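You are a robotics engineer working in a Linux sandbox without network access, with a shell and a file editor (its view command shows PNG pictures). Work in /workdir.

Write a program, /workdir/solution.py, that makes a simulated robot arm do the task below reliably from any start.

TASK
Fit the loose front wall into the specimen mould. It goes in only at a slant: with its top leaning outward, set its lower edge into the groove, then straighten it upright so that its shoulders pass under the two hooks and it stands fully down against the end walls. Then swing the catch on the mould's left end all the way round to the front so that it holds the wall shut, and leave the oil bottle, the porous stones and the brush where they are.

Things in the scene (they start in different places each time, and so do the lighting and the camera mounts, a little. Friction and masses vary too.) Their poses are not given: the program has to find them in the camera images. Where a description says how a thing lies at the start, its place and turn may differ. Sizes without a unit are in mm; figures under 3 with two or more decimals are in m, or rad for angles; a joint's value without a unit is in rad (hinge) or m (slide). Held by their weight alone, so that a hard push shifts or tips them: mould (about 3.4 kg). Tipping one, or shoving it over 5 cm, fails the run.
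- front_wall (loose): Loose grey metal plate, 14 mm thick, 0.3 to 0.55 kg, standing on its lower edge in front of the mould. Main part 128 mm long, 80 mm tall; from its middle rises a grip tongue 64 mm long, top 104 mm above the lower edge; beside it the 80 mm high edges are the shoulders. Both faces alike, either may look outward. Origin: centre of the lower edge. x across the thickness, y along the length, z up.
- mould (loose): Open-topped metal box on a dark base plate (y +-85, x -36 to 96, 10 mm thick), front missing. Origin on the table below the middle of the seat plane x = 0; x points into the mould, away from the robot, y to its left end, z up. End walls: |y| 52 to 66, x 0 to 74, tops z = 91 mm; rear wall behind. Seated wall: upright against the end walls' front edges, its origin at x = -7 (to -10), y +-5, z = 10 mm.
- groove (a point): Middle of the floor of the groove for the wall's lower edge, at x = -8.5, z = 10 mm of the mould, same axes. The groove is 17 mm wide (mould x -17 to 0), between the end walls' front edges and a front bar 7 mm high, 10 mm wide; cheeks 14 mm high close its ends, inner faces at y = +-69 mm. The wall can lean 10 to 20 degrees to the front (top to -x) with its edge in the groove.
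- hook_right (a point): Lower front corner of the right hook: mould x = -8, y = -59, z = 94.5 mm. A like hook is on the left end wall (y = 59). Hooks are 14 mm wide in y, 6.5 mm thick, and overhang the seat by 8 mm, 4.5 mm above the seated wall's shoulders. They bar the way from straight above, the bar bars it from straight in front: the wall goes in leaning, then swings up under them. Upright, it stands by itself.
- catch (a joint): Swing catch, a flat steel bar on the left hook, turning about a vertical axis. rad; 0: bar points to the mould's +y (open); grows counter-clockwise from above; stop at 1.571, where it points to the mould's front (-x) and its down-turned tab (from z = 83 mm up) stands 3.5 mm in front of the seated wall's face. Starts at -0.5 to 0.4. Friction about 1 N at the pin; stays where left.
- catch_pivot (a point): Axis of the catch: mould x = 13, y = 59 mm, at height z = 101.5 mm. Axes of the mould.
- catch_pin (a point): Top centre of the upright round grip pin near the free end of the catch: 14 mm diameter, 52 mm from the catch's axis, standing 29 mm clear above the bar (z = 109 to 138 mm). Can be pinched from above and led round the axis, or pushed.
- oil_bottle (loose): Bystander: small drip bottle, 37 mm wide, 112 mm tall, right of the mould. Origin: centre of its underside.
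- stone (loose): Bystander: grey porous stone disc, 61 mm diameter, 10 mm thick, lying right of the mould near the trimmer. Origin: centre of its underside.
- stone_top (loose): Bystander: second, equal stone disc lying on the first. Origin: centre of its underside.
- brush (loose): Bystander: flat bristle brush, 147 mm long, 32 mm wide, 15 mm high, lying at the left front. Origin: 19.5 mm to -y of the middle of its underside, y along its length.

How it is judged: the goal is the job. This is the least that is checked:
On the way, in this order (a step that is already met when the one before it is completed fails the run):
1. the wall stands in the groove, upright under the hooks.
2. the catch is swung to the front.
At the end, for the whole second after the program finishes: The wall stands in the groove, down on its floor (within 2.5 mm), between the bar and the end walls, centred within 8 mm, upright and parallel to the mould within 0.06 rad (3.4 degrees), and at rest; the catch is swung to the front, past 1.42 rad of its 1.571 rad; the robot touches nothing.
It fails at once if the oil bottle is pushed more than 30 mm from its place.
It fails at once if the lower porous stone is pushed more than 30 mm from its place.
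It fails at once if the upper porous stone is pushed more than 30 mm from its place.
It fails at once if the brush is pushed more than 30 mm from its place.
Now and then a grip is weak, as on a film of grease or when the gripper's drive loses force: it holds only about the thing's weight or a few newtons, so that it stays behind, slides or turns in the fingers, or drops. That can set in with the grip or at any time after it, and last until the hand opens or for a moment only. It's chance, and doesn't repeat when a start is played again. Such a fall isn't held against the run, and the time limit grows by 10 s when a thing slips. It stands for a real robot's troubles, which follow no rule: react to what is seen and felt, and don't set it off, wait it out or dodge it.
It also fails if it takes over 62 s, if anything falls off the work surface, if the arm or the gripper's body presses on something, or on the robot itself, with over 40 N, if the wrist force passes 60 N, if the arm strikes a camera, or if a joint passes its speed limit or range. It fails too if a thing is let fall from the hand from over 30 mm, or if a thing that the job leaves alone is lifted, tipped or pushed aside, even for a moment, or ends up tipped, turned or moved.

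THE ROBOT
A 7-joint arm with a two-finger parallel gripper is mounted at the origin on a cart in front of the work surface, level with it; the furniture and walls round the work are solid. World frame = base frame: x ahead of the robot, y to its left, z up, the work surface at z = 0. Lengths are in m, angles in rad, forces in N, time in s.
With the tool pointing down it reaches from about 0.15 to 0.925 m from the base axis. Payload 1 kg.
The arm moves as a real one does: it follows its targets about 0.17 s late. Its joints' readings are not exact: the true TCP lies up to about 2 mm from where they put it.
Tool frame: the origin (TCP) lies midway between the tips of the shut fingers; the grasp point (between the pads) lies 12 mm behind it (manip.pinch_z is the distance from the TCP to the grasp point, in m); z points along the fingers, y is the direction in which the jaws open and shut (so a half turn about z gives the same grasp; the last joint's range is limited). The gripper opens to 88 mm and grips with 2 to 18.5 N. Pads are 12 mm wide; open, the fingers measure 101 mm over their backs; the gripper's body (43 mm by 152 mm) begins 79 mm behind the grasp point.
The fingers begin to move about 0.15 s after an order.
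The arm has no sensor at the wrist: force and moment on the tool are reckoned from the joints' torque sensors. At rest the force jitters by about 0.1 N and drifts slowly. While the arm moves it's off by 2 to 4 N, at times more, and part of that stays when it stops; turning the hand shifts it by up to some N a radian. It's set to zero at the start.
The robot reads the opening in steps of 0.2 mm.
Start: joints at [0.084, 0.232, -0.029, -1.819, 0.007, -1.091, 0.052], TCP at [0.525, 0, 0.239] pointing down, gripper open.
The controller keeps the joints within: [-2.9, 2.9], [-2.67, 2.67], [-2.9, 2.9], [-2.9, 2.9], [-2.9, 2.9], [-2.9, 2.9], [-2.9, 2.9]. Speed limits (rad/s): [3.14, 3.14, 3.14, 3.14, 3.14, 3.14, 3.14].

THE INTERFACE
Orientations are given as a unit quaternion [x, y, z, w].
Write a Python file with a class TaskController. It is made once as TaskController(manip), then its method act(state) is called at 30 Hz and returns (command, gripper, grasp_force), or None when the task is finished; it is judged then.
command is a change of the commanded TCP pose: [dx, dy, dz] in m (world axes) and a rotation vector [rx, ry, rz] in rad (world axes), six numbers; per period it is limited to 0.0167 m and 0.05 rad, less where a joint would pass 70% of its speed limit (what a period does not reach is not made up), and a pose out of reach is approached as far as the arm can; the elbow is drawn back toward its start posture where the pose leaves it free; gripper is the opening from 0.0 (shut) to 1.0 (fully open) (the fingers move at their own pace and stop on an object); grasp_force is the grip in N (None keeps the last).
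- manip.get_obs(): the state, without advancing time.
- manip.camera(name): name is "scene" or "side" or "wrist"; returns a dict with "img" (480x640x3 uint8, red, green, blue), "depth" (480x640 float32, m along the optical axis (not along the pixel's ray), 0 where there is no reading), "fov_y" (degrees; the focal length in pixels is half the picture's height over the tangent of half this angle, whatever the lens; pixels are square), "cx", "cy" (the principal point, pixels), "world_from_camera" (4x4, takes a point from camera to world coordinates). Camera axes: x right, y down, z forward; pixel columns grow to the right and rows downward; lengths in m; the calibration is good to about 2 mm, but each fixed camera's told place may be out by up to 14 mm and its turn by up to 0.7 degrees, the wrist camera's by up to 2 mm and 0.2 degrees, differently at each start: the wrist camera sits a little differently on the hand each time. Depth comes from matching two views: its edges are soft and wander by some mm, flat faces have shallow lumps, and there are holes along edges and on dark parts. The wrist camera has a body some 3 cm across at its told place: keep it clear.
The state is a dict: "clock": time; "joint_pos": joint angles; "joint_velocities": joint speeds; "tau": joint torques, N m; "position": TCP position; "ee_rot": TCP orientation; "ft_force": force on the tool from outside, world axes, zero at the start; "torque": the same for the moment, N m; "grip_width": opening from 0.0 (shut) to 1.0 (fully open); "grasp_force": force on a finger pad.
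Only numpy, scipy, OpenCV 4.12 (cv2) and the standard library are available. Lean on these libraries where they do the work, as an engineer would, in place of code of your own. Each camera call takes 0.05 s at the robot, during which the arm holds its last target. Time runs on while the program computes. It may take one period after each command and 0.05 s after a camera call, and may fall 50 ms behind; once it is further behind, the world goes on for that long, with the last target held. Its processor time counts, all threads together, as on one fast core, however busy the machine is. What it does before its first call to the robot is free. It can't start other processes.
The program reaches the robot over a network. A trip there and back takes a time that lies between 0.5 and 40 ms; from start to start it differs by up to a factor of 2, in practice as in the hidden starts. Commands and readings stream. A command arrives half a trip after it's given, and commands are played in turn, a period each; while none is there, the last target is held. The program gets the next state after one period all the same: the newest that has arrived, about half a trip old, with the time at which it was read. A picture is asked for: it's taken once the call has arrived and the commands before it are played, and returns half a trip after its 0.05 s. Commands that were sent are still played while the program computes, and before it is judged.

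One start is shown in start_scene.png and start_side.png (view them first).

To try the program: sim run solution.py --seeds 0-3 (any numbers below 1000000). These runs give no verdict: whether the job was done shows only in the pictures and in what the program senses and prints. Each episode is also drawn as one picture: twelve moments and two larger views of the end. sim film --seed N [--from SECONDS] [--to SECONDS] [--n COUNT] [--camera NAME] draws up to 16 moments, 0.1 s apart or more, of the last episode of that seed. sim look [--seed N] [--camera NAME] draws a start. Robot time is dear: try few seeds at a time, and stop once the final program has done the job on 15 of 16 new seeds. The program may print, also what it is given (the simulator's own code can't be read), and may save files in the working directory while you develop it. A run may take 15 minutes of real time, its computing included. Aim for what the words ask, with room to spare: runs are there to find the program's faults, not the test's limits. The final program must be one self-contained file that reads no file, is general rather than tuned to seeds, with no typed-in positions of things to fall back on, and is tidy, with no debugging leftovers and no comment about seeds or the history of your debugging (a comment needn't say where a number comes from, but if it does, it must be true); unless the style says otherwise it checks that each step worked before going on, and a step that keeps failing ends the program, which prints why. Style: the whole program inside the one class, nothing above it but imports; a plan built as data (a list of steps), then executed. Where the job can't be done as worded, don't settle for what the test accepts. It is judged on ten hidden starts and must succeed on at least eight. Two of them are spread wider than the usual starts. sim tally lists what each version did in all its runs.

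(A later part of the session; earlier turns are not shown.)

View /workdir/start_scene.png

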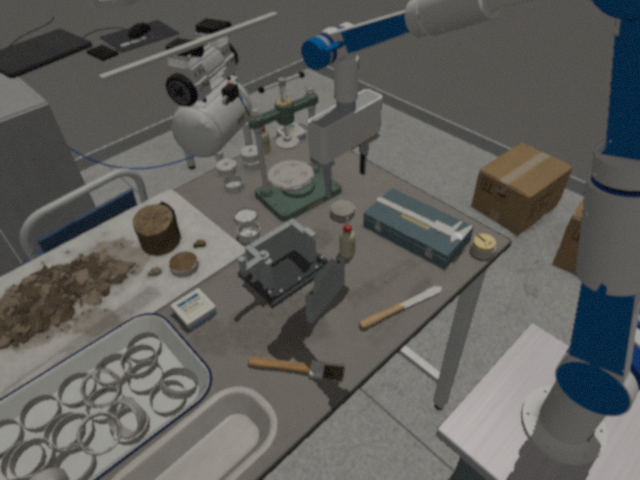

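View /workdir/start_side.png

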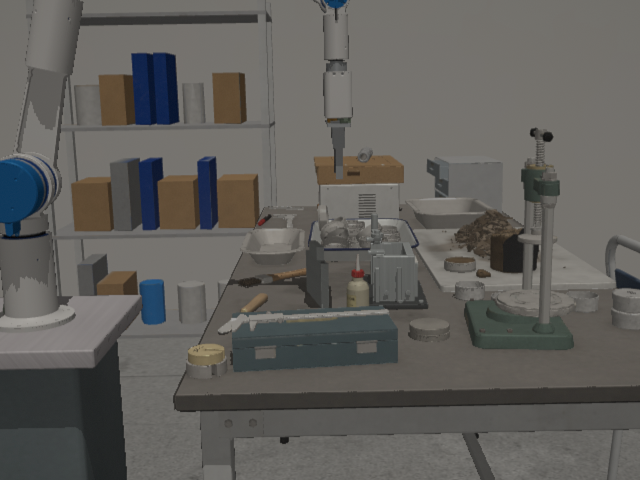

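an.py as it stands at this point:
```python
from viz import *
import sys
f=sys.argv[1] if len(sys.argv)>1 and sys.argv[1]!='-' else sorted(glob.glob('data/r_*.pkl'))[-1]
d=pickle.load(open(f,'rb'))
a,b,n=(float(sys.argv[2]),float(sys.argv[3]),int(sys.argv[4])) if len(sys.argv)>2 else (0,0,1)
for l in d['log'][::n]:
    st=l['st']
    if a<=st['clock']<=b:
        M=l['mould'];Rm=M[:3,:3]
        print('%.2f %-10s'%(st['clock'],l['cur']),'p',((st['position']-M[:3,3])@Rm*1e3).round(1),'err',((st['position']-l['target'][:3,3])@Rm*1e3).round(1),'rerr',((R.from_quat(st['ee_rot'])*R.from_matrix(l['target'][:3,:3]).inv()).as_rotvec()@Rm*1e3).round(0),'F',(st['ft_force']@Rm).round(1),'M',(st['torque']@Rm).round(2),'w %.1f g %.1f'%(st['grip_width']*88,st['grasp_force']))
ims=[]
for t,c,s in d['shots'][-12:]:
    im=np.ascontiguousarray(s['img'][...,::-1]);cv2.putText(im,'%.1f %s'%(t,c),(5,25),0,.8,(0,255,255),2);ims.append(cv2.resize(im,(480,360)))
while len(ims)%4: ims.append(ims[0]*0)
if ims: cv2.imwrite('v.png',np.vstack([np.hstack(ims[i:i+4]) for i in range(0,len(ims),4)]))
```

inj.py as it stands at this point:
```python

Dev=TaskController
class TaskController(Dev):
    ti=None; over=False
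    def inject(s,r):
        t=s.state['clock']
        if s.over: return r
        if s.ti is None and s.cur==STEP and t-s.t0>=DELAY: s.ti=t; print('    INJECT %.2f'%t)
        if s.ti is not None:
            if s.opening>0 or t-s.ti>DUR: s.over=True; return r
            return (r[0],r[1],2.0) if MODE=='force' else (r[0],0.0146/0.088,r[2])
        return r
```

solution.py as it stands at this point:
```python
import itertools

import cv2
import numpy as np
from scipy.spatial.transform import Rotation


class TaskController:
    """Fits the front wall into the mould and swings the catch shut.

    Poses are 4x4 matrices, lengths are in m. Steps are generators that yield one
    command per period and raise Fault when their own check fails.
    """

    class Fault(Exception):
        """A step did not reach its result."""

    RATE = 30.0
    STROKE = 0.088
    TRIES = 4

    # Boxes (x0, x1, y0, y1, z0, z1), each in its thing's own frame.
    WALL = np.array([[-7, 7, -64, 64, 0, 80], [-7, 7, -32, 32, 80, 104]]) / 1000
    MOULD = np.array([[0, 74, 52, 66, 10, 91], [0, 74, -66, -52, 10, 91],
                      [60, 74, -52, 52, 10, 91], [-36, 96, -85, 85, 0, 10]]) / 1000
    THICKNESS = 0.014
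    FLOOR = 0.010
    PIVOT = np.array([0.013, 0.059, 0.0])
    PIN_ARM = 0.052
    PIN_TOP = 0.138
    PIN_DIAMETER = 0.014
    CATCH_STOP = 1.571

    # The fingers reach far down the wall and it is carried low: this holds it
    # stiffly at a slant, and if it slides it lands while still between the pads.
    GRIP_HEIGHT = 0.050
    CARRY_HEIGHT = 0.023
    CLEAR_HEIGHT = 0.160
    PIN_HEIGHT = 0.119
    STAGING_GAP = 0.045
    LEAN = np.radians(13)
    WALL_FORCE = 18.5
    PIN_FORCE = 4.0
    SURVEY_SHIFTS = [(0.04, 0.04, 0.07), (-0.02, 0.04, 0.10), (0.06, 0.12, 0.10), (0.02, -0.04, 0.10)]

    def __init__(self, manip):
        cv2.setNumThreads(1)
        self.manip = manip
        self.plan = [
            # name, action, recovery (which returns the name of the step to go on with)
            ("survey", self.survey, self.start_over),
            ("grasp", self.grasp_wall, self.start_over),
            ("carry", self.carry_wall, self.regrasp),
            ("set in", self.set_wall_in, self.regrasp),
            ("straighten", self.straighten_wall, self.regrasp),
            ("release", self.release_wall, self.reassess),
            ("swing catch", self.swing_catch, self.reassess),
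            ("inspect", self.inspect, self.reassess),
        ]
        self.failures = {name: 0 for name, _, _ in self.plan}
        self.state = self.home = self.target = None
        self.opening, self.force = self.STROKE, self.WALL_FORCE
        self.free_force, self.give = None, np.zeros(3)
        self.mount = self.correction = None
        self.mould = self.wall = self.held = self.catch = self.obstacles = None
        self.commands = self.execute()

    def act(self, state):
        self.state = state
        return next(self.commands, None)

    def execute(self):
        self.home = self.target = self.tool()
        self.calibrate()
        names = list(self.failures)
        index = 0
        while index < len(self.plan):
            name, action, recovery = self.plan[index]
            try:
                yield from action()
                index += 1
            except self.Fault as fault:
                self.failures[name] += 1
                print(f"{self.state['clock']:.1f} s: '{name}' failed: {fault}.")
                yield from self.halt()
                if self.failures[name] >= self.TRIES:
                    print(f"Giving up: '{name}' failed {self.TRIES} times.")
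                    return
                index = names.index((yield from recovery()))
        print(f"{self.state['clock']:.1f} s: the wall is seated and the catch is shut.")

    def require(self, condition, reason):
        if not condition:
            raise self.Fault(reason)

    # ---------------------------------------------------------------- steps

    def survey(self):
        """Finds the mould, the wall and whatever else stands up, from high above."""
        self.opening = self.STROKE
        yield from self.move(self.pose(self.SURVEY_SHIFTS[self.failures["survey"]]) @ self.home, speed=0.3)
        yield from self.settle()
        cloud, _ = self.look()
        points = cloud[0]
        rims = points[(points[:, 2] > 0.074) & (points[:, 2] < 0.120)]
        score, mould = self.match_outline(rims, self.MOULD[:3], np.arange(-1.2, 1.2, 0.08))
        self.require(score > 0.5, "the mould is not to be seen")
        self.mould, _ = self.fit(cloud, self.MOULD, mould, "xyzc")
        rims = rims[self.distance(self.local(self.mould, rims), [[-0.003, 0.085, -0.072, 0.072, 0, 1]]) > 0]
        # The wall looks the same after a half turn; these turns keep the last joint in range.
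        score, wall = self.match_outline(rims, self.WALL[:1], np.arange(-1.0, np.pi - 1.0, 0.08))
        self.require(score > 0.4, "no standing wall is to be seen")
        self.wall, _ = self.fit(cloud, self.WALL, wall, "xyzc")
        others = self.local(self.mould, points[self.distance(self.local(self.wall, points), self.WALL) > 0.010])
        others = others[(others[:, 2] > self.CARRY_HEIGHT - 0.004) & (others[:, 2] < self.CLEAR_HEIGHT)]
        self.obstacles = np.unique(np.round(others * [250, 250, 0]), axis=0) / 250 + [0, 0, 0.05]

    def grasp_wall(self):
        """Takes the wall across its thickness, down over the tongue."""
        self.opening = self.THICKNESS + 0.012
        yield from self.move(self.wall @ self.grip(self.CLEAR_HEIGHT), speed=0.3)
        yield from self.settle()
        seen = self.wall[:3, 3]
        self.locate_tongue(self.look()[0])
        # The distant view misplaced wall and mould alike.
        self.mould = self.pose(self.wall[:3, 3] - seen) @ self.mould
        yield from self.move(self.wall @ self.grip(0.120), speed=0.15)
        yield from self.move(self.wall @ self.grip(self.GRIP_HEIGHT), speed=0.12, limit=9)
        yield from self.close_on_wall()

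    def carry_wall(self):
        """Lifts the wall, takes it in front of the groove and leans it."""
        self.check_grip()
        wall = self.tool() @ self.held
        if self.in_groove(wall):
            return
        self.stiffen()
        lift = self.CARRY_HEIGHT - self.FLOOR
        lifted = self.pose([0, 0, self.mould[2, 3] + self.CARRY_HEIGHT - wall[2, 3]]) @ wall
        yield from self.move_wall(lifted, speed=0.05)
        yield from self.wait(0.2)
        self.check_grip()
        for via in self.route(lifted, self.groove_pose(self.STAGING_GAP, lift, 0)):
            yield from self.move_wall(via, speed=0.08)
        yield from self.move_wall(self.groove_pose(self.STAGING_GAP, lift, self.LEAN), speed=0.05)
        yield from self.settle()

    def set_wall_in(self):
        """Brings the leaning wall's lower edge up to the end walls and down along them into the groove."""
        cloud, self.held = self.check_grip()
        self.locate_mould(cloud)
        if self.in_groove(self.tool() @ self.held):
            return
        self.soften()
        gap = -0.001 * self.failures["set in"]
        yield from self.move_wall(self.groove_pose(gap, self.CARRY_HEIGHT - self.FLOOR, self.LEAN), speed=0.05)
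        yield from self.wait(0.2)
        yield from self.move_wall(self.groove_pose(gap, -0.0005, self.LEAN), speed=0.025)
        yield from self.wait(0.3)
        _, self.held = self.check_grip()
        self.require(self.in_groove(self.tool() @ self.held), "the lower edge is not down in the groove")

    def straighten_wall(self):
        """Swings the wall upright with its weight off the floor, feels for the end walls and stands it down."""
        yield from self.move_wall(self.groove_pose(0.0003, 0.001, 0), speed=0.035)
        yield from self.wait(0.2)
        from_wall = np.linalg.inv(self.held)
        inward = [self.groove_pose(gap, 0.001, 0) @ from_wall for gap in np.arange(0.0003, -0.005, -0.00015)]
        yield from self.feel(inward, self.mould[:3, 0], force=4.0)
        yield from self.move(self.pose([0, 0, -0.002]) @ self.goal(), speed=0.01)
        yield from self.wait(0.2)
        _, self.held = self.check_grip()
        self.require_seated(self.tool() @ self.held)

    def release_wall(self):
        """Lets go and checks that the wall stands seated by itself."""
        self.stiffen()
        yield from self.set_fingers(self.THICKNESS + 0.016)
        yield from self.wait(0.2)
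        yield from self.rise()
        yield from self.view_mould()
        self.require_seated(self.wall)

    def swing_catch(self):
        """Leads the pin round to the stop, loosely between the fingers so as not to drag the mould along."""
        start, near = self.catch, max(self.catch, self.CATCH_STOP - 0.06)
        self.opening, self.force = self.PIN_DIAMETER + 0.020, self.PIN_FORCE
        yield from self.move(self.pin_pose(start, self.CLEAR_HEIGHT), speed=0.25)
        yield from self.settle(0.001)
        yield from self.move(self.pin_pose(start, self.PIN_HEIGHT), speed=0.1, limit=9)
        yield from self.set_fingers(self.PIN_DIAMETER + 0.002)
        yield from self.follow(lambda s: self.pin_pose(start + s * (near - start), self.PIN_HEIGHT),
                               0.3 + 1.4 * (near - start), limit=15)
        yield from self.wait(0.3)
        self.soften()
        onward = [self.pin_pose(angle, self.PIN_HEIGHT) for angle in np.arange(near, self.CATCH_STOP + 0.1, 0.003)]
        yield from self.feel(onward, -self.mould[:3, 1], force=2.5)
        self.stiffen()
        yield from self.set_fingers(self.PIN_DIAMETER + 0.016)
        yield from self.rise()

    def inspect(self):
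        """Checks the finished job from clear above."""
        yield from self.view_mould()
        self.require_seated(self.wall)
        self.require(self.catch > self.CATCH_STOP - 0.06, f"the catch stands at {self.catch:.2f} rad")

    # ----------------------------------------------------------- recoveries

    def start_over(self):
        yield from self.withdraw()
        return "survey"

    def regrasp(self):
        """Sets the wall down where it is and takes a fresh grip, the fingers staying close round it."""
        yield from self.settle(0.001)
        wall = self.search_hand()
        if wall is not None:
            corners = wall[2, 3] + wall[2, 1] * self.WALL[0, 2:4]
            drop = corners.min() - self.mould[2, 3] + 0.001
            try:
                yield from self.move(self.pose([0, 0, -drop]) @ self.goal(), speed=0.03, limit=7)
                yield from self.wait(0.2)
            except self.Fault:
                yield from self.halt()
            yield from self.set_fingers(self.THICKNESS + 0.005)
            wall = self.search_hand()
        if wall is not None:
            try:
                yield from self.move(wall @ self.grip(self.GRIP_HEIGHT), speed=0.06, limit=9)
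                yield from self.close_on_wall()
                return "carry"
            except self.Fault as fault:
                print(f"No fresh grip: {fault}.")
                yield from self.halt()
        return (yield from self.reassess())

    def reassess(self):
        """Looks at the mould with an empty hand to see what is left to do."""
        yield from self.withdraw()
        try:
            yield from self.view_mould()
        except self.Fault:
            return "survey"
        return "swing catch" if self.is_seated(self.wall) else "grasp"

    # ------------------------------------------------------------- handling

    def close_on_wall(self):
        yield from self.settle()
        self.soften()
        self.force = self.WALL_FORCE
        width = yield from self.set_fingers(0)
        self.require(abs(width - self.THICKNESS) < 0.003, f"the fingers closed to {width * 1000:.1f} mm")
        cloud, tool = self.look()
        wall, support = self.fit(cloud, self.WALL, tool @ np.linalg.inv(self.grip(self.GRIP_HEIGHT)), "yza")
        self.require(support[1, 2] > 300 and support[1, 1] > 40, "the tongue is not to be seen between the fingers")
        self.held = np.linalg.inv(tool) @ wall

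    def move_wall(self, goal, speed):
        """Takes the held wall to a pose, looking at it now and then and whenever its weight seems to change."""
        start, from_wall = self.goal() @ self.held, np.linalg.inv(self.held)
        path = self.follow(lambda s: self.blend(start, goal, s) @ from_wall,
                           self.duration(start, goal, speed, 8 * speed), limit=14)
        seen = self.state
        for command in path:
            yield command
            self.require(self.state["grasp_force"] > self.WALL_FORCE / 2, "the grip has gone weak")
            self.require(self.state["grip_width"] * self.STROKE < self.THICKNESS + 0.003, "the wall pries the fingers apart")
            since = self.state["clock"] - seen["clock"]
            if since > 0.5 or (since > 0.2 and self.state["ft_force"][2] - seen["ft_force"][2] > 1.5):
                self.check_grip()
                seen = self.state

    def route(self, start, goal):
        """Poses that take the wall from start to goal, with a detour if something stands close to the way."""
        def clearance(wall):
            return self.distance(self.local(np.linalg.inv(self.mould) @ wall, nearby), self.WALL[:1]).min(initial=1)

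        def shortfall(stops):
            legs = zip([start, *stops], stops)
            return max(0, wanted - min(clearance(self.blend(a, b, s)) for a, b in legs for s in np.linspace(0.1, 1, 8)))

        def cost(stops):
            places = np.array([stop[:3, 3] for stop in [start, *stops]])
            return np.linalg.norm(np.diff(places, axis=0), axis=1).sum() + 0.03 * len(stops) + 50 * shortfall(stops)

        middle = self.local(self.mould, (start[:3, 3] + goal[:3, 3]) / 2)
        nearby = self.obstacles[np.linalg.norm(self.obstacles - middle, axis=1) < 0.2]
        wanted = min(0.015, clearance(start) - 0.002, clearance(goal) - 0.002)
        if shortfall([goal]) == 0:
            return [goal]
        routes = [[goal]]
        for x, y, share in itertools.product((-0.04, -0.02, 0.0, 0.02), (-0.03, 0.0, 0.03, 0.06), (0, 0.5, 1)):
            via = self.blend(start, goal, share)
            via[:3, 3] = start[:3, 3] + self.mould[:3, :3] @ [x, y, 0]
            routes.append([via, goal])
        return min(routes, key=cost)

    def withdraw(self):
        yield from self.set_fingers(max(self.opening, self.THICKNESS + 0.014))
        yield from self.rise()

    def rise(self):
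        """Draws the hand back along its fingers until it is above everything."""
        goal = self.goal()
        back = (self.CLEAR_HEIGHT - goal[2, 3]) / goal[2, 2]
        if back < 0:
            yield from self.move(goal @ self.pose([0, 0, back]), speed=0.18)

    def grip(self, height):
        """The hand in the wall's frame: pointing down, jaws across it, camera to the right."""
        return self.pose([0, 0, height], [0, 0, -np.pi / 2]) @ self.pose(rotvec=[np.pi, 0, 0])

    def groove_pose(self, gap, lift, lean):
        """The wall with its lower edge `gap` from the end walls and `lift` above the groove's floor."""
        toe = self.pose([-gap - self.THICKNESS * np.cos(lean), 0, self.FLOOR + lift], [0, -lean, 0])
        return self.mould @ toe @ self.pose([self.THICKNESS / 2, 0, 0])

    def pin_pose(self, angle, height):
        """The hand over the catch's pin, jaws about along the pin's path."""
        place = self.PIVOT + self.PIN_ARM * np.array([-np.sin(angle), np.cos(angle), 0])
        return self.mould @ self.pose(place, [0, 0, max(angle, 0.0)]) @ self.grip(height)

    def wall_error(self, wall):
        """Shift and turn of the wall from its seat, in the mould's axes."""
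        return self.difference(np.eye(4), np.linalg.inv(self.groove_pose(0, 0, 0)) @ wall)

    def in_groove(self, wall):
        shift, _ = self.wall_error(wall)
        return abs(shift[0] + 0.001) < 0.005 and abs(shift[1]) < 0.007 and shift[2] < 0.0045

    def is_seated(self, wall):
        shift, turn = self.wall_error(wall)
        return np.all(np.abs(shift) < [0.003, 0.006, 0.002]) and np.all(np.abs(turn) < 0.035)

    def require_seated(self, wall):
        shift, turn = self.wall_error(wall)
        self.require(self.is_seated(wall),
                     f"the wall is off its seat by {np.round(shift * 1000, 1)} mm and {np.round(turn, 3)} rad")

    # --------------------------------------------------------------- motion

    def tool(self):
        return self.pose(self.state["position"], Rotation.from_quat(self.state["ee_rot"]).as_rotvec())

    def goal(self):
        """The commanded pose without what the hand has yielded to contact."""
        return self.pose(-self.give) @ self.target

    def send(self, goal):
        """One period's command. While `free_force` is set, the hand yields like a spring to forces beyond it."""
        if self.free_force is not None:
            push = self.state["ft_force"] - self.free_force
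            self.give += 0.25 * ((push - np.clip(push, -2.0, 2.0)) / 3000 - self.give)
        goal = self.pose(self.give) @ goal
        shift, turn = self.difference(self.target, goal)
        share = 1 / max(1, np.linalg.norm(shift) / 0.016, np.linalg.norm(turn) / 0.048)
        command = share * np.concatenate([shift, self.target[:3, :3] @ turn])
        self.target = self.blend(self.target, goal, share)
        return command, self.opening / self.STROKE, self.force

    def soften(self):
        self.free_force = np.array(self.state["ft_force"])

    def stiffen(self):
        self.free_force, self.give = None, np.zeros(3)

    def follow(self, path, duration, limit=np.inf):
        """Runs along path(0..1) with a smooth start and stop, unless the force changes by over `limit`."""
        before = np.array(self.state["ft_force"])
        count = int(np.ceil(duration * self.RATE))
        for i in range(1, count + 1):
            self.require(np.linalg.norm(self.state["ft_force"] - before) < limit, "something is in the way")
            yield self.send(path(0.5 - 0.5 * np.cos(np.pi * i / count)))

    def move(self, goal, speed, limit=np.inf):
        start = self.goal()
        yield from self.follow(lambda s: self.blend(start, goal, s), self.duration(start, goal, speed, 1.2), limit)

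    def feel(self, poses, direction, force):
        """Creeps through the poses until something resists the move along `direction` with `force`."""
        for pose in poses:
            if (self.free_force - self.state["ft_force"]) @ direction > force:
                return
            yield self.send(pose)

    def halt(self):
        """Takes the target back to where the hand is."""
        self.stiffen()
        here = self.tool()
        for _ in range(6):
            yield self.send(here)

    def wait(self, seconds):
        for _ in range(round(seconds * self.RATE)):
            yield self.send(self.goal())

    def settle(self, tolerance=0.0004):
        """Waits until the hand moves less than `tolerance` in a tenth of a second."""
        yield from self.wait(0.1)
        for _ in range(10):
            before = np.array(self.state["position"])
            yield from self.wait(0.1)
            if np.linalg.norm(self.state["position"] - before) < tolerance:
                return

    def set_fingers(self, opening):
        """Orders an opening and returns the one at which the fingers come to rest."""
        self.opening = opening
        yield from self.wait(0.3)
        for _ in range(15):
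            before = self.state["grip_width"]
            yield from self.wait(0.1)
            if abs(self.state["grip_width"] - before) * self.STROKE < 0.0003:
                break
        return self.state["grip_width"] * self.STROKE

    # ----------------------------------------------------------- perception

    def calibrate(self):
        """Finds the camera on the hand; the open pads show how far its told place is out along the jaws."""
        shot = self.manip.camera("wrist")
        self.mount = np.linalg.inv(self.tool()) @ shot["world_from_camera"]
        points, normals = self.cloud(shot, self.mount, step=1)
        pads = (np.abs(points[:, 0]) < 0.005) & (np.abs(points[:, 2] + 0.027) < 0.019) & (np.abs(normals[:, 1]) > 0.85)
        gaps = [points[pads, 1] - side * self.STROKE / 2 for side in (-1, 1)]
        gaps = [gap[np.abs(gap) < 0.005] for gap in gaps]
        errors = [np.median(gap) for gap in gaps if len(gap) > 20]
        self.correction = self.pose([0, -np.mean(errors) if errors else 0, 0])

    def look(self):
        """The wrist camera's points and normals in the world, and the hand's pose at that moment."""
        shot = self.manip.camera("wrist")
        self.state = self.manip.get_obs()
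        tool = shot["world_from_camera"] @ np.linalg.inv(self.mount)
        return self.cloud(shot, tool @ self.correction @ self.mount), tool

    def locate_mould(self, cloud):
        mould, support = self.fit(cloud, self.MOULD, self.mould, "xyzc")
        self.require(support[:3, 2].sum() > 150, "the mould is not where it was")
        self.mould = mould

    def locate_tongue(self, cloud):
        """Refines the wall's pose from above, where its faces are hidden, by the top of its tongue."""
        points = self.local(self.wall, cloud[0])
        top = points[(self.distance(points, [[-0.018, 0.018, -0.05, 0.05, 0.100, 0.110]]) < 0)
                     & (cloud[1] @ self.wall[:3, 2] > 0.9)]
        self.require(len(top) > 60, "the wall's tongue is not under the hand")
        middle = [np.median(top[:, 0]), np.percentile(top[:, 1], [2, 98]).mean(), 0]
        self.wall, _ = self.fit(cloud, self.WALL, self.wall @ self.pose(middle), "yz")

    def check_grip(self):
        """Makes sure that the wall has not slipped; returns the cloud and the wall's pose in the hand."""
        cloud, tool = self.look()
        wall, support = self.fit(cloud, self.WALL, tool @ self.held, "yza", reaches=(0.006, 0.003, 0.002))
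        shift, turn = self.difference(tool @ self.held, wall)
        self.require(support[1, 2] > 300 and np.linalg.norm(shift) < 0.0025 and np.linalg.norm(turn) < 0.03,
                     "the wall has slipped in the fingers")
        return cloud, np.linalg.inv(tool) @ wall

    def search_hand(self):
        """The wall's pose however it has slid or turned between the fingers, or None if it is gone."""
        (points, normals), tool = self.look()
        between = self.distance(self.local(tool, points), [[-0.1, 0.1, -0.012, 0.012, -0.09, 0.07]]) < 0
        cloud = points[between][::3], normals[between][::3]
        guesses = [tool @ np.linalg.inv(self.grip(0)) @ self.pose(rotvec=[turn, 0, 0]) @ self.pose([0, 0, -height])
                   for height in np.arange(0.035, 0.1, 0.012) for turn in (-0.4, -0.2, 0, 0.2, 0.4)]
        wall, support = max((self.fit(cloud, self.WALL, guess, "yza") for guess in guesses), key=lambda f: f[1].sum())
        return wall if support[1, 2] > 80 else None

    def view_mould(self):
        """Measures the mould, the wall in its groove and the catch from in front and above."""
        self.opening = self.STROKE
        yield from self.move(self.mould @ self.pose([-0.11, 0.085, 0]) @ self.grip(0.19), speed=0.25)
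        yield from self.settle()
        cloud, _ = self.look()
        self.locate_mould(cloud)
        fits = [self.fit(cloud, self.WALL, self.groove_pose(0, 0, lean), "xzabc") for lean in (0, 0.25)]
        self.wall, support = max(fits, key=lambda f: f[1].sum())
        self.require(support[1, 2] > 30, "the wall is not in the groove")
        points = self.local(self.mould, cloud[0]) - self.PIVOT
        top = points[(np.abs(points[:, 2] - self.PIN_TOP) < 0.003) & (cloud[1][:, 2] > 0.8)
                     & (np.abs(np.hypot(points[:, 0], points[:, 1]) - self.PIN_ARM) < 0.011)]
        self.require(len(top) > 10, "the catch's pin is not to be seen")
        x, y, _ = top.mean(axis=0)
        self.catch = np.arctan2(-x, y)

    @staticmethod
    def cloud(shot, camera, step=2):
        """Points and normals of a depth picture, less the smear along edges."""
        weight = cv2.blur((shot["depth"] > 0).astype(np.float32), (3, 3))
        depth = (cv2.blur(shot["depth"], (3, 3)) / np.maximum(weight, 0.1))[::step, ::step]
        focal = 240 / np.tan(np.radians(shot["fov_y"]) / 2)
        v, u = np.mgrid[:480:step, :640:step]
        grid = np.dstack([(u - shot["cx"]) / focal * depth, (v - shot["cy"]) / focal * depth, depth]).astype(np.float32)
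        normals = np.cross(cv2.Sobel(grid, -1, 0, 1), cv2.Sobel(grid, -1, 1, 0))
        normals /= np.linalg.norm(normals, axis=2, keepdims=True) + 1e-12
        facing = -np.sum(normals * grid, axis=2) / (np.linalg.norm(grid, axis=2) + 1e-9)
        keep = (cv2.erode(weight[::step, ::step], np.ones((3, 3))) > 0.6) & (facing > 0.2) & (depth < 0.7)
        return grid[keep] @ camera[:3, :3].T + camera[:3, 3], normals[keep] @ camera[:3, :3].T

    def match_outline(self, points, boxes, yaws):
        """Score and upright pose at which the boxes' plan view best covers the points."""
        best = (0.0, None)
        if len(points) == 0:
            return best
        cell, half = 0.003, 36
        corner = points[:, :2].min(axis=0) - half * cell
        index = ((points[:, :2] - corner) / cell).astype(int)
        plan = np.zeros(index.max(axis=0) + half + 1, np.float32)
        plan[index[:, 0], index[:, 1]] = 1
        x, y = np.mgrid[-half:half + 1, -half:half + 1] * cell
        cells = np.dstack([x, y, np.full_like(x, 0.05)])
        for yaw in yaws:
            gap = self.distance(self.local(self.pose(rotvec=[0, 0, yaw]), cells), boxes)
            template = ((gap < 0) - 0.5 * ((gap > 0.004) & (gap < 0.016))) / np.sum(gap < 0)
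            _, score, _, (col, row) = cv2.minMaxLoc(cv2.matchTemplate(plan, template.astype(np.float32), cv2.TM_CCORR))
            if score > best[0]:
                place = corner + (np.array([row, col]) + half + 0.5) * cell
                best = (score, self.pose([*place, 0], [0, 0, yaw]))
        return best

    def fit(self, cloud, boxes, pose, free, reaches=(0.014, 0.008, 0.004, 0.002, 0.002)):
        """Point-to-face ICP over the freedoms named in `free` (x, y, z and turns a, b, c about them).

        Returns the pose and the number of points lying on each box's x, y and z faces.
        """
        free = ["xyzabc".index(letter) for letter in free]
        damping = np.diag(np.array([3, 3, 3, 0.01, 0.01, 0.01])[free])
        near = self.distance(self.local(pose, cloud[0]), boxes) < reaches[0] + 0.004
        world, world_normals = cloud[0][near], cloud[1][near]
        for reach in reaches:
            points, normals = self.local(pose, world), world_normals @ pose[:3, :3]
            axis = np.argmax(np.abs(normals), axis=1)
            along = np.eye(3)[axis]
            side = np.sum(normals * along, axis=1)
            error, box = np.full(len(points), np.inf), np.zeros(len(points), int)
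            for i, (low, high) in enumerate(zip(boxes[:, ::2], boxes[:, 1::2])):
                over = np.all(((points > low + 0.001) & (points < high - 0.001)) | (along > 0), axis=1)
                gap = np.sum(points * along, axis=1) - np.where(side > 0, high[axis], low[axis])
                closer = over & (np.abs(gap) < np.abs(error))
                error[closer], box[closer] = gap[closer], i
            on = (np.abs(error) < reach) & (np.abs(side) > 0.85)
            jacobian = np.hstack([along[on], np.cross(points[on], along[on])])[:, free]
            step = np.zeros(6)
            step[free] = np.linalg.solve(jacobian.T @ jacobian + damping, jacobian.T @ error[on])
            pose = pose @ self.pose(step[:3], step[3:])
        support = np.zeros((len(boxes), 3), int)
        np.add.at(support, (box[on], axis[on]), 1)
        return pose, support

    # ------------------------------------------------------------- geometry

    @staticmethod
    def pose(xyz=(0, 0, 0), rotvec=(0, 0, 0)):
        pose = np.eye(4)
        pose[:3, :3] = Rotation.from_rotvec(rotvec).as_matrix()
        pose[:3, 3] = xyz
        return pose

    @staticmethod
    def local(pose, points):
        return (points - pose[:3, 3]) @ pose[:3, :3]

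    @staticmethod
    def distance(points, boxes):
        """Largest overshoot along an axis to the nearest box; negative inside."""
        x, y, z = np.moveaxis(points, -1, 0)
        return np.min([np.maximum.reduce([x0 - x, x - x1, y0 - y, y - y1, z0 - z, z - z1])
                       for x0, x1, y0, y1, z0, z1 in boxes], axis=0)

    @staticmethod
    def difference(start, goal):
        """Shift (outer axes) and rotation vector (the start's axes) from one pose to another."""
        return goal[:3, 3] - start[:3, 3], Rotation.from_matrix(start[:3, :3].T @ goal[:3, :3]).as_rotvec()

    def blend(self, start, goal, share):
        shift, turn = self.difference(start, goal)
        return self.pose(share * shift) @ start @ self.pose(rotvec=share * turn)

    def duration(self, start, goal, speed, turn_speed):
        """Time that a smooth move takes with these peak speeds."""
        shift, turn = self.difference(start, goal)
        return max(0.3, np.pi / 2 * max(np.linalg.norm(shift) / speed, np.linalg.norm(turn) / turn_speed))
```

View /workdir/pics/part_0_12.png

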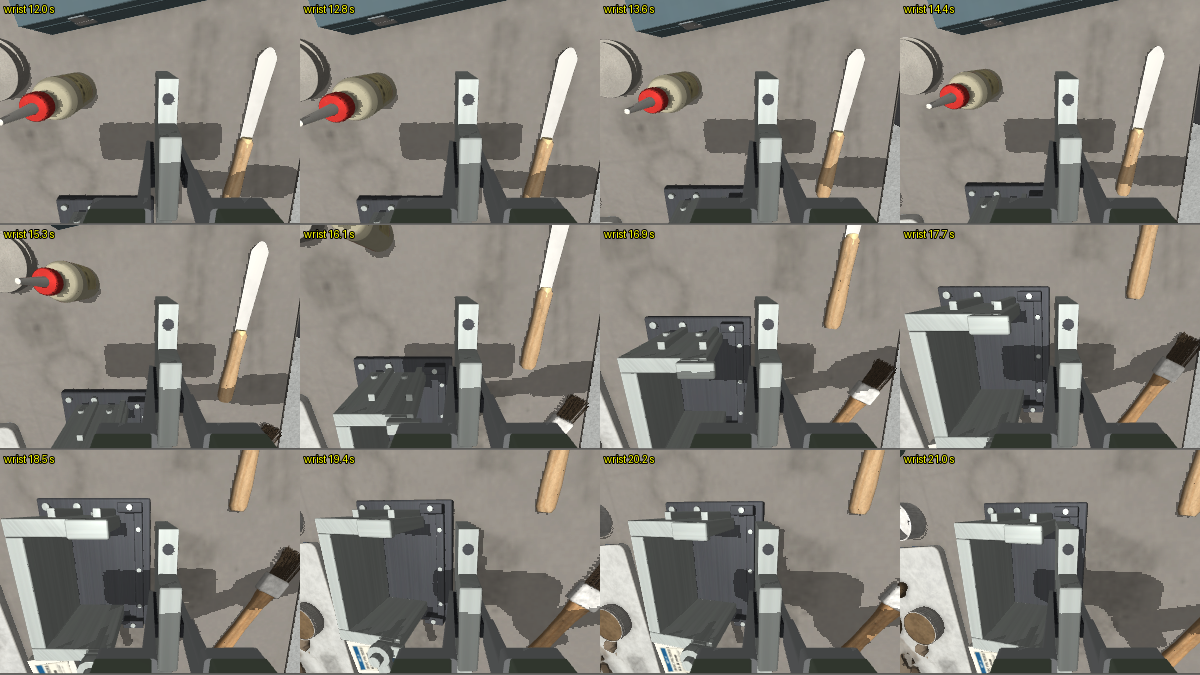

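```bash
cd /workdir; rm data/r_*; python3 - <<'E'
s=open('solution.py').read()
a="        yield from self.move(self.pose([0, 0, -0.002]) @ self.goal(), speed=0.01)\n"
b="""        # The target has run ahead of the hand; easing it back keeps the push on the mould light.
        yield from self.move(self.pose(self.mould[:3, :3] @ [-0.0007, 0, -0.002]) @ self.goal(), speed=0.01)
"""
assert a in s
open('solution.py','w').write(s.replace(a,b))
E
cat > inj.py <<'E'

Dev=TaskController
class TaskController(Dev):
    ti=None; over=False; once=False
    def act(s,st):
        if s.ti is not None and not s.over: st=dict(st,grasp_force=18.5)
        return Dev.act(s,st)
    def locate_mould(s,cloud):
        Dev.locate_mould(s,cloud)
        if s.cur=='set in' and BIAS: s.mould=s.mould@s.pose([BIAS,0,0])
    def straighten_wall(s):
        if SKIP and not s.once: s.once=True; return
        yield from Dev.straighten_wall(s)
    def pin_pose(s,a,h):
        return Dev.pin_pose(s,min(a,1.0) if SKIP and s.failures['inspect']==0 else a,h)
    def inject(s,r):
        t=s.state['clock']
        if s.over: return r
        if s.ti is None and s.cur==STEP and t-s.t0>=DELAY: s.ti=t; print('    INJECT %.2f'%t)
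        if s.ti is not None:
            if s.opening>0 or t-s.ti>DUR: s.over=True; return r
            return (r[0],r[1],2.0) if MODE=='force' else (r[0],0.0146/0.088,r[2]) if t-s.ti<0.15 else (r[0],r[1],r[2] if MODE=='open' else 2.0)
        return r
E
mk(){ cat solution.py devtail.py inj.py > dev_$1.py; echo "STEP='$2';DELAY=$3;DUR=$4;MODE='$5';BIAS=$6;SKIP=$7" >> dev_$1.py; }
mk a 'set in' 0.1 99 open 0 0; mk b 'carry' 2.3 99 both 0 0; mk c x 0 0 x -0.005 0; mk d x 0 0 x 0.002 1
sim run dev_a.py --seeds 17 | cut -c1-170;sim run dev_b.py --seeds 18 | cut -c1-170;sim run dev_c.py --seeds 19 | cut -c1-170; sim run dev_d.py --seeds 20 | cut -c1-170
```

```text
seed 17: ran (39.82 s, 0.34 s of it while the program computed)
  peaks (forces smoothed over 0.04 s; joint_speed as a share of its limit): {'wrist_N': 8.94, 'joint_speed': 0.37}
  printed:
    0.00 survey
        mould [606.9 120.3   3.5] [0.    0.    0.011] [   0  332  107    0    4   89   51    0  245    8   20 1560]
        wall xyzc rel seat [-161.2 -131.5   -9.3] [0.    0.    0.089] moved [-3.1 -1.4  4.1] [ 0.    0.   -0.02] [744   2  58 146   4  66]
    1.05 grasp
        wall yz rel seat [-159.4 -133.   -10.7] [0.    0.    0.089] moved [-0.   0.6 -1.3] [0. 0. 0.] [  6   2 210   0  39 362]
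        wall yza rel seat [-160.8 -131.8   -9.8] [-0.001  0.001  0.089] moved [-0.  -0.2 -0.7] [ 0. -0. -0.] [  11    7  760   20  255 1574]
    5.70 carry
    12.26 set in
        mould [607.8 119.6   2.1] [0.   0.   0.01] [ 206 2078  277  360   97  512 4098    0  842  142  207 4523]
        INJECT 12.42
        wall yza rel seat [-42.2  -0.9  11. ] [ 0.001 -0.227  0.001] moved [-0.   0.1 -4.2] [ 0.002 -0.    -0.   ] [   1    8  735   29  225 1422]
    12.7 s: 'set in' failed: the wall has slipped in the fingers.
    12.89 R:regrasp
        SEARCH 13.18 [-36.1  -1.2  -8.3] [-0.    -0.228  0.   ] in hand [  0.   -0.2 -25.5] [ 0.002 -0.     0.   ]
        SEARCH 14.31 [-37.5  -0.9  -8.6] [-0.001 -0.227  0.001] in hand [  0.1   0.3 -22.3] [ 0.002 -0.     0.   ]
        wall yza rel seat [-36.8  -0.8  -8.6] [-0.001 -0.227  0.001] moved [-0.   0.1 -0.4] [0. 0. 0.] [  23    9  778   25  254 1599]
    15.73 carry
    18.70 set in
        mould [607.8 119.5   2.1] [0.    0.    0.011] [ 222 2065  276  361   88  531 4176    0  840  157  175 4567]
    21.98 straighten
    24.83 release
        mould [606.4 119.9   2.4] [0.    0.    0.012] [   0   60  170    0  281  227 2349    0  645  173   10  704]
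        VIEW wall [-0.   0.   0.1] [0.001 0.006 0.001] catch -0.322
    27.75 swing catch
    35.78 inspect
        mould [606.4 120.1   2.4] [0.    0.    0.011] [   0   61  166    0  301  237 2364    0  640  185    0  671]
        VIEW wall [ 0.2 -0.   0. ] [ 0.     0.003 -0.001] catch 1.604
    38.4 s: the wall is seated and the catch is shut.
    catch 1.6039463702266779 corr 0.0008832822088212997 maxq [0.595 0.589 0.237 2.165 0.133 1.263 2.011] /workdir/data/r_1799218134792.pkl
seed 17 drawn, picture: /workdir/pics/film_23_17.png
1 run
seed 18: ran (34.95 s, 0.21 s of it while the program computed)
  peaks (forces smoothed over 0.04 s; joint_speed as a share of its limit): {'wrist_N': 8.73, 'joint_speed': 0.39}
  printed:
    0.00 survey
        mould [538.4 108.2   2.9] [ 0.     0.    -0.163] [   8  190   88    3    8   79   62    0  174   67    9 1316]
        wall xyzc rel seat [-82.9 -67.9  -9.6] [0.    0.    0.408] moved [-3.1  0.2  3.3] [0.    0.    0.045] [690   4  58 143   5  73]
    1.05 grasp
        wall yz rel seat [-80.4 -65.1 -10.4] [0.    0.    0.408] moved [ 0.   1.5 -0.8] [0. 0. 0.] [  7   1 212   1  32 333]
        wall yza rel seat [-82.1 -68.6  -9.8] [-0.     0.     0.408] moved [-0.  -0.7 -0.7] [ 0.001  0.    -0.   ] [  21   20  781   25  253 1584]
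    5.53 carry
        INJECT 7.91
    8.2 s: 'carry' failed: the wall has slipped in the fingers.
    8.39 R:regrasp
        SEARCH 8.68 [-47.5  -2.5  -9.7] [-0.002 -0.003  0.054] in hand [  0.1   5.6 -25.1] [ 0.001 -0.    -0.001]
        SEARCH 9.80 [-48.   -3.1  -9.7] [-0.002 -0.002  0.055] in hand [ -0.1   5.3 -24. ] [ 0.001 -0.    -0.   ]
        wall yza rel seat [-47.4  -3.   -9.8] [-0.002 -0.002  0.054] moved [ 0.   0.1 -0.3] [ 0.001  0.    -0.   ] [  13   10  780   36  261 1549]
    11.24 carry
    13.96 set in
        mould [543.2 108.7   1.9] [ 0.     0.    -0.161] [ 238 2044  279  353   74  504 4260    0  862  199  213 4568]
    17.22 straighten
    19.95 release
        mould [542.1 108.7   2. ] [ 0.     0.    -0.159] [   0   61  165    0  213  248 2330    0  667  200    9  722]
        VIEW wall [-0.2  0.   0.1] [-0.003  0.004 -0.   ] catch 0.012
    23.06 swing catch
    30.89 inspect
        mould [542.1 109.    2. ] [ 0.     0.    -0.162] [   0   58  158    0  254  249 2323    0  644  182    0  694]
        VIEW wall [-0.2  0.   0.1] [-0.001  0.003  0.003] catch 1.592
    33.6 s: the wall is seated and the catch is shut.
    catch 1.5915111704463911 corr 0.00016535355234250336 maxq [0.651 0.494 0.211 2.172 0.118 1.263 2.236] /workdir/data/r_1799218173036.pkl
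seed 18 drawn, picture: /workdir/pics/film_24_18.png
1 run
seed 19: ran (41.69 s, 0.39 s of it while the program computed)
  peaks (forces smoothed over 0.04 s; joint_speed as a share of its limit): {'wrist_N': 16.31, 'joint_speed': 0.39}
  printed:
    0.00 survey
        mould [553.1 163.4   0.7] [ 0.     0.    -0.173] [   1  335  104    5   25   95   74    0  179   70   38 1408]
        wall xyzc rel seat [ -89.6 -114.8   -9.8] [0.    0.    0.141] moved [-2.3 -0.   0.9] [0.    0.    0.008] [579   0  23  79   0  45]
    1.05 grasp
        wall yz rel seat [-90.4 -88.2 -10.1] [0.    0.    0.141] moved [ 0.   4.  -0.4] [0. 0. 0.] [  3  14 182   2  47 300]
        wall yza rel seat [ -89.1 -114.9   -9.7] [-0.003  0.     0.141] moved [ 0.  -0.1 -0.3] [-0.002 -0.     0.   ] [   1   16  759   48  262 1575]
    6.07 carry
    11.19 set in
        mould [562.7 198.3   0.4] [ 0.     0.    -0.177] [   0    8    0    0    0  133 3230    0  657  206    0 4797]
        wall yza rel seat [ 2.9  3.2 13.4] [ 0.046 -0.231  0.004] moved [-0.   2.9  0. ] [ 0.046 -0.     0.   ] [  10    0  749   39  218 1654]
    13.8 s: 'set in' failed: the wall has slipped in the fingers.
    14.02 R:regrasp
        SEARCH 14.30 [ 3.9  5.3 12.6] [ 0.08  -0.231  0.008] in hand [ 0.   5.  -0.1] [ 0.08 -0.   -0.  ]
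        SEARCH 15.60 [ 5.6  5.9 11.2] [ 0.147 -0.233  0.016] in hand [-0.1  5.2 -1.4] [ 0.147  0.    -0.   ]
        wall yza rel seat [ 5.6  5.8 11. ] [ 0.15  -0.232  0.017] moved [ 0.  -0.4 -0.5] [0.004 0.    0.   ] [   6    6  765   51  251 1578]
    17.03 carry
    19.97 set in
        mould [562.6 197.7   0.4] [ 0.     0.    -0.178] [   0    2    0    0    0  146 3377    0  698  233    0 4985]
        wall yza rel seat [ 3.4  2.8 13.8] [ 0.034 -0.23   0.003] moved [-0.  2.  0.] [0.033 0.    0.   ] [   6    2  743   55  230 1657]
    22.6 s: 'set in' failed: the wall has slipped in the fingers.
    22.76 R:regrasp
        SEARCH 23.04 [ 4.2  4.4 13. ] [ 0.063 -0.229  0.006] in hand [-0.   3.4 -0.6] [ 0.067 -0.    -0.   ]
        SEARCH 24.35 [ 6.1  5.5 11. ] [ 0.146 -0.231  0.017] in hand [-0.   3.7 -2.4] [0.149 0.    0.   ]
        wall yza rel seat [ 5.8  5.6 10.8] [ 0.151 -0.23   0.018] moved [ 0.   0.  -0.6] [0.006 0.    0.   ] [   3    9  770   19  252 1581]
    25.78 carry
    28.83 set in
        mould [562.6 197.9   0.4] [ 0.     0.    -0.177] [   0    5    0    0    0  136 3334    0  692  253    0 4928]
        wall yza rel seat [ 4.4  3.2 13.7] [ 0.036 -0.23   0.004] moved [-0.   2.2  0. ] [0.035 0.    0.   ] [   3    1  743   42  221 1672]
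    31.4 s: 'set in' failed: the wall has slipped in the fingers.
    31.62 R:regrasp
        SEARCH 31.90 [ 3.4  9.2 11.1] [ 0.157 -0.225  0.018] in hand [ 0.1  8.8 -0.5] [ 0.165 -0.     0.   ]
        SEARCH 33.17 [ 6.5 10.  11.6] [ 0.159 -0.231  0.018] in hand [ 0.   8.1 -0.5] [ 0.164 -0.    -0.   ]
        wall yza rel seat [ 5.8 10.3 11.3] [ 0.158 -0.23   0.02 ] moved [ 0.  -0.2 -0.3] [0.001 0.    0.   ] [   4    3  763   37  268 1550]
    34.50 carry
    37.46 set in
        mould [562.8 198.    0.4] [ 0.    0.   -0.18] [   0    1    0    0    0  148 3379    0  713  219    0 4973]
        wall yza rel seat [ 5.   2.7 13.7] [ 0.037 -0.229  0.004] moved [-0.   2.3  0.1] [0.037 0.    0.   ] [   7    0  743   38  224 1661]
    40.2 s: 'set in' failed: the wall has slipped in the fingers.
    Giving up: 'set in' failed 4 times.
    catch None corr 0.0015344063582111746 maxq [0.682 0.48  0.19  2.148 0.171 1.263 2.422] /workdir/data/r_1799218239702.pkl
seed 19 drawn, picture: /workdir/pics/film_25_19.png
1 run
seed 20: ran (32.37 s, 0.47 s of it while the program computed)
  peaks (forces smoothed over 0.04 s; joint_speed as a share of its limit): {'wrist_N': 7.43, 'joint_speed': 0.48}
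  printed:
    0.00 survey
        mould [540.2 156.3   4. ] [0.    0.    0.106] [   0  368   86    5   47   88   35    0  187   54   32 1374]
        wall xyzc rel seat [ -84.5 -159.9  -10.1] [0.    0.    0.545] moved [-3.5 -1.8  3.9] [ 0.     0.    -0.028] [672   1  58 136   5  78]
    1.04 grasp
        wall yz rel seat [ -82.6 -160.   -11.4] [0.    0.    0.545] moved [-0.   1.  -1.3] [0. 0. 0.] [  3   3 224   9  30 352]
        wall yza rel seat [ -83.7 -160.5  -10.7] [0.003 0.001 0.546] moved [ 0.  -0.4 -0.9] [0.004 0.    0.   ] [  30   15  750   20  248 1596]
    5.17 carry
    5.7 s: 'carry' failed: something is in the way.
    5.94 R:regrasp
        SEARCH 6.33 [ -85.8 -160.2   -2.7] [0.004 0.006 0.546] in hand [ 0.  -0.4 -0.9] [ 0.005 -0.     0.   ]
        SEARCH 7.58 [ -85.2 -160.4  -10.7] [0.002 0.005 0.546] in hand [-0.  -0.5 -0.9] [ 0.003 -0.    -0.   ]
        wall yza rel seat [ -85.  -160.2  -10.7] [0.002 0.005 0.546] moved [-0.   0.3 -0.3] [ 0.001 -0.     0.   ] [  15   14  773   46  256 1597]
    8.81 carry
    15.15 set in
        mould [543.2 155.9   1.9] [0.    0.    0.105] [ 223 2067  258  353   73  512 4124    0  842  221  203 4501]
    18.45 straighten
    18.45 release
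        mould [542.  156.6   2.4] [0.    0.    0.106] [  75   88  159  122  393  285 2259    0  648   32   18 2518]
    21.4 s: 'release' failed: the wall is not in the groove.
    21.56 R:reassess
        mould [541.9 156.7   2.5] [0.    0.    0.104] [  70   91  158  125  412  248 2296    0  664   32   11 2509]
    22.63 survey
        mould [540.3 156.2   3.9] [0.    0.    0.107] [   2  358   89    3   42   90   40    0  187   57   37 1375]
    25.1 s: 'survey' failed: no standing wall is to be seen.
    25.32 R:start_over
    25.73 survey
        mould [539.7 156.8   3.7] [0.    0.    0.089] [   2  340   87    0   38   91   51    0  197    4   17 1253]
    26.7 s: 'survey' failed: no standing wall is to be seen.
    26.96 R:start_over
    27.36 survey
        mould [539.4 156.    4. ] [0.    0.    0.107] [   5  105   73    4   10   59   72    0  132   53    9 1186]
    28.7 s: 'survey' failed: no standing wall is to be seen.
    29.02 R:start_over
    29.43 survey
        mould [541.3 156.3   4.5] [0.    0.    0.119] [   1  475   63    4  255   80   19    0  144    4   66 1106]
    30.8 s: 'survey' failed: no standing wall is to be seen.
    Giving up: 'survey' failed 4 times.
    catch None corr 0.0005400135657224626 maxq [0.604 0.43  0.16  2.162 0.059 1.343 2.014] /workdir/data/r_1799218277166.pkl
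seed 20 drawn, picture: /workdir/pics/film_26_20.png
1 run
```

View /workdir/pics/film_26_20.png

```bash
cd /workdir; python3 an.py data/r_1799218239702.pkl 0 0 1
```

View /workdir/pics/film_25_19.png

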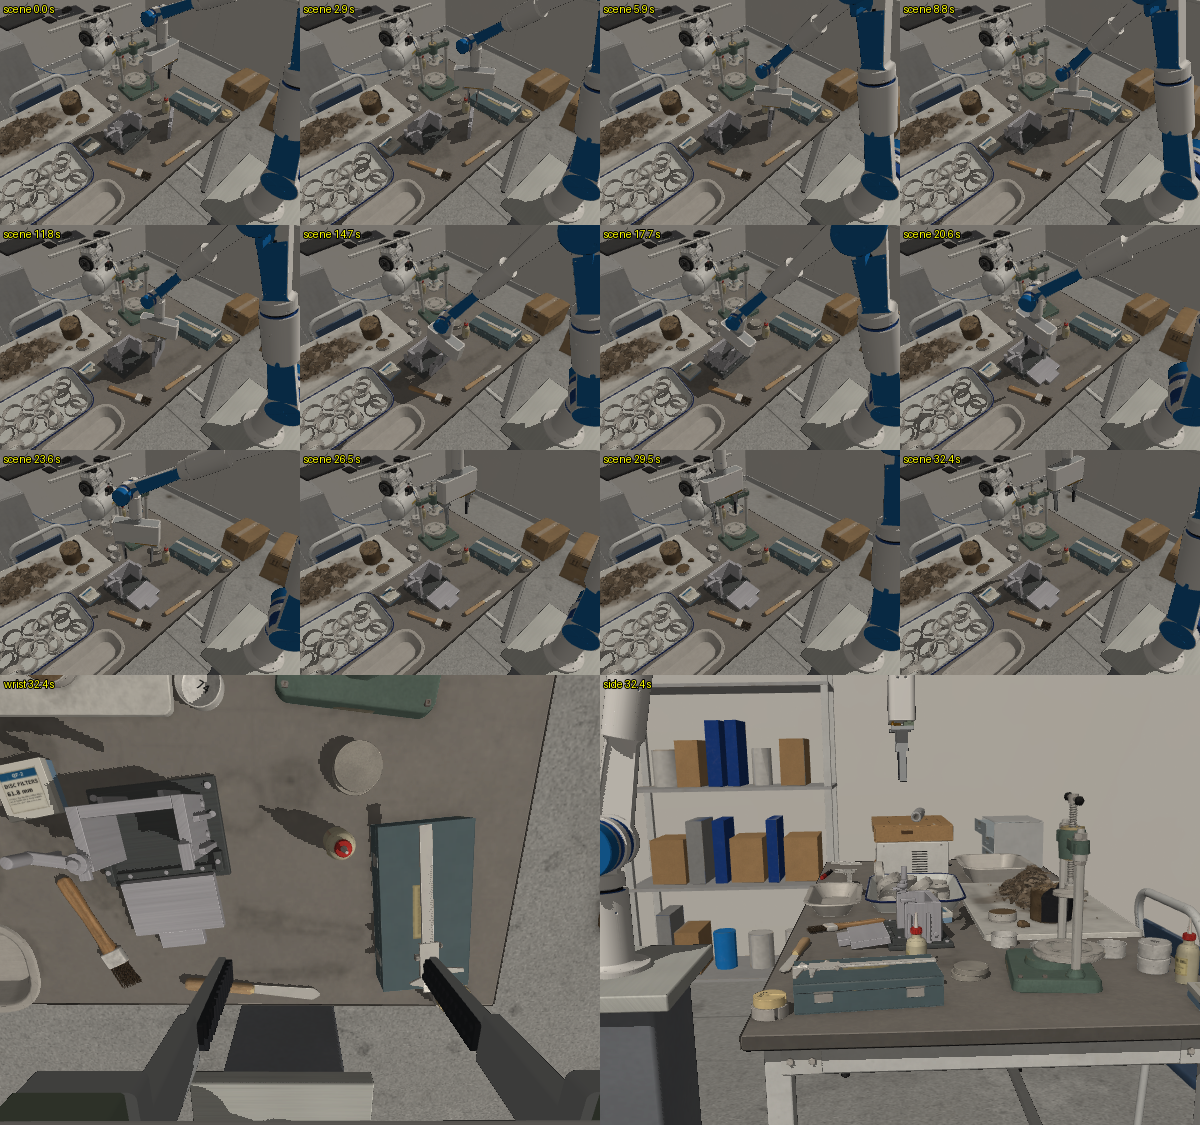

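```text
Traceback (most recent call last):
  File "/workdir/an.py", line 9, in <module>
    M=l['mould'];Rm=M[:3,:3]
                    ~^^^^^^^
TypeError: 'NoneType' object is not subscriptable
```

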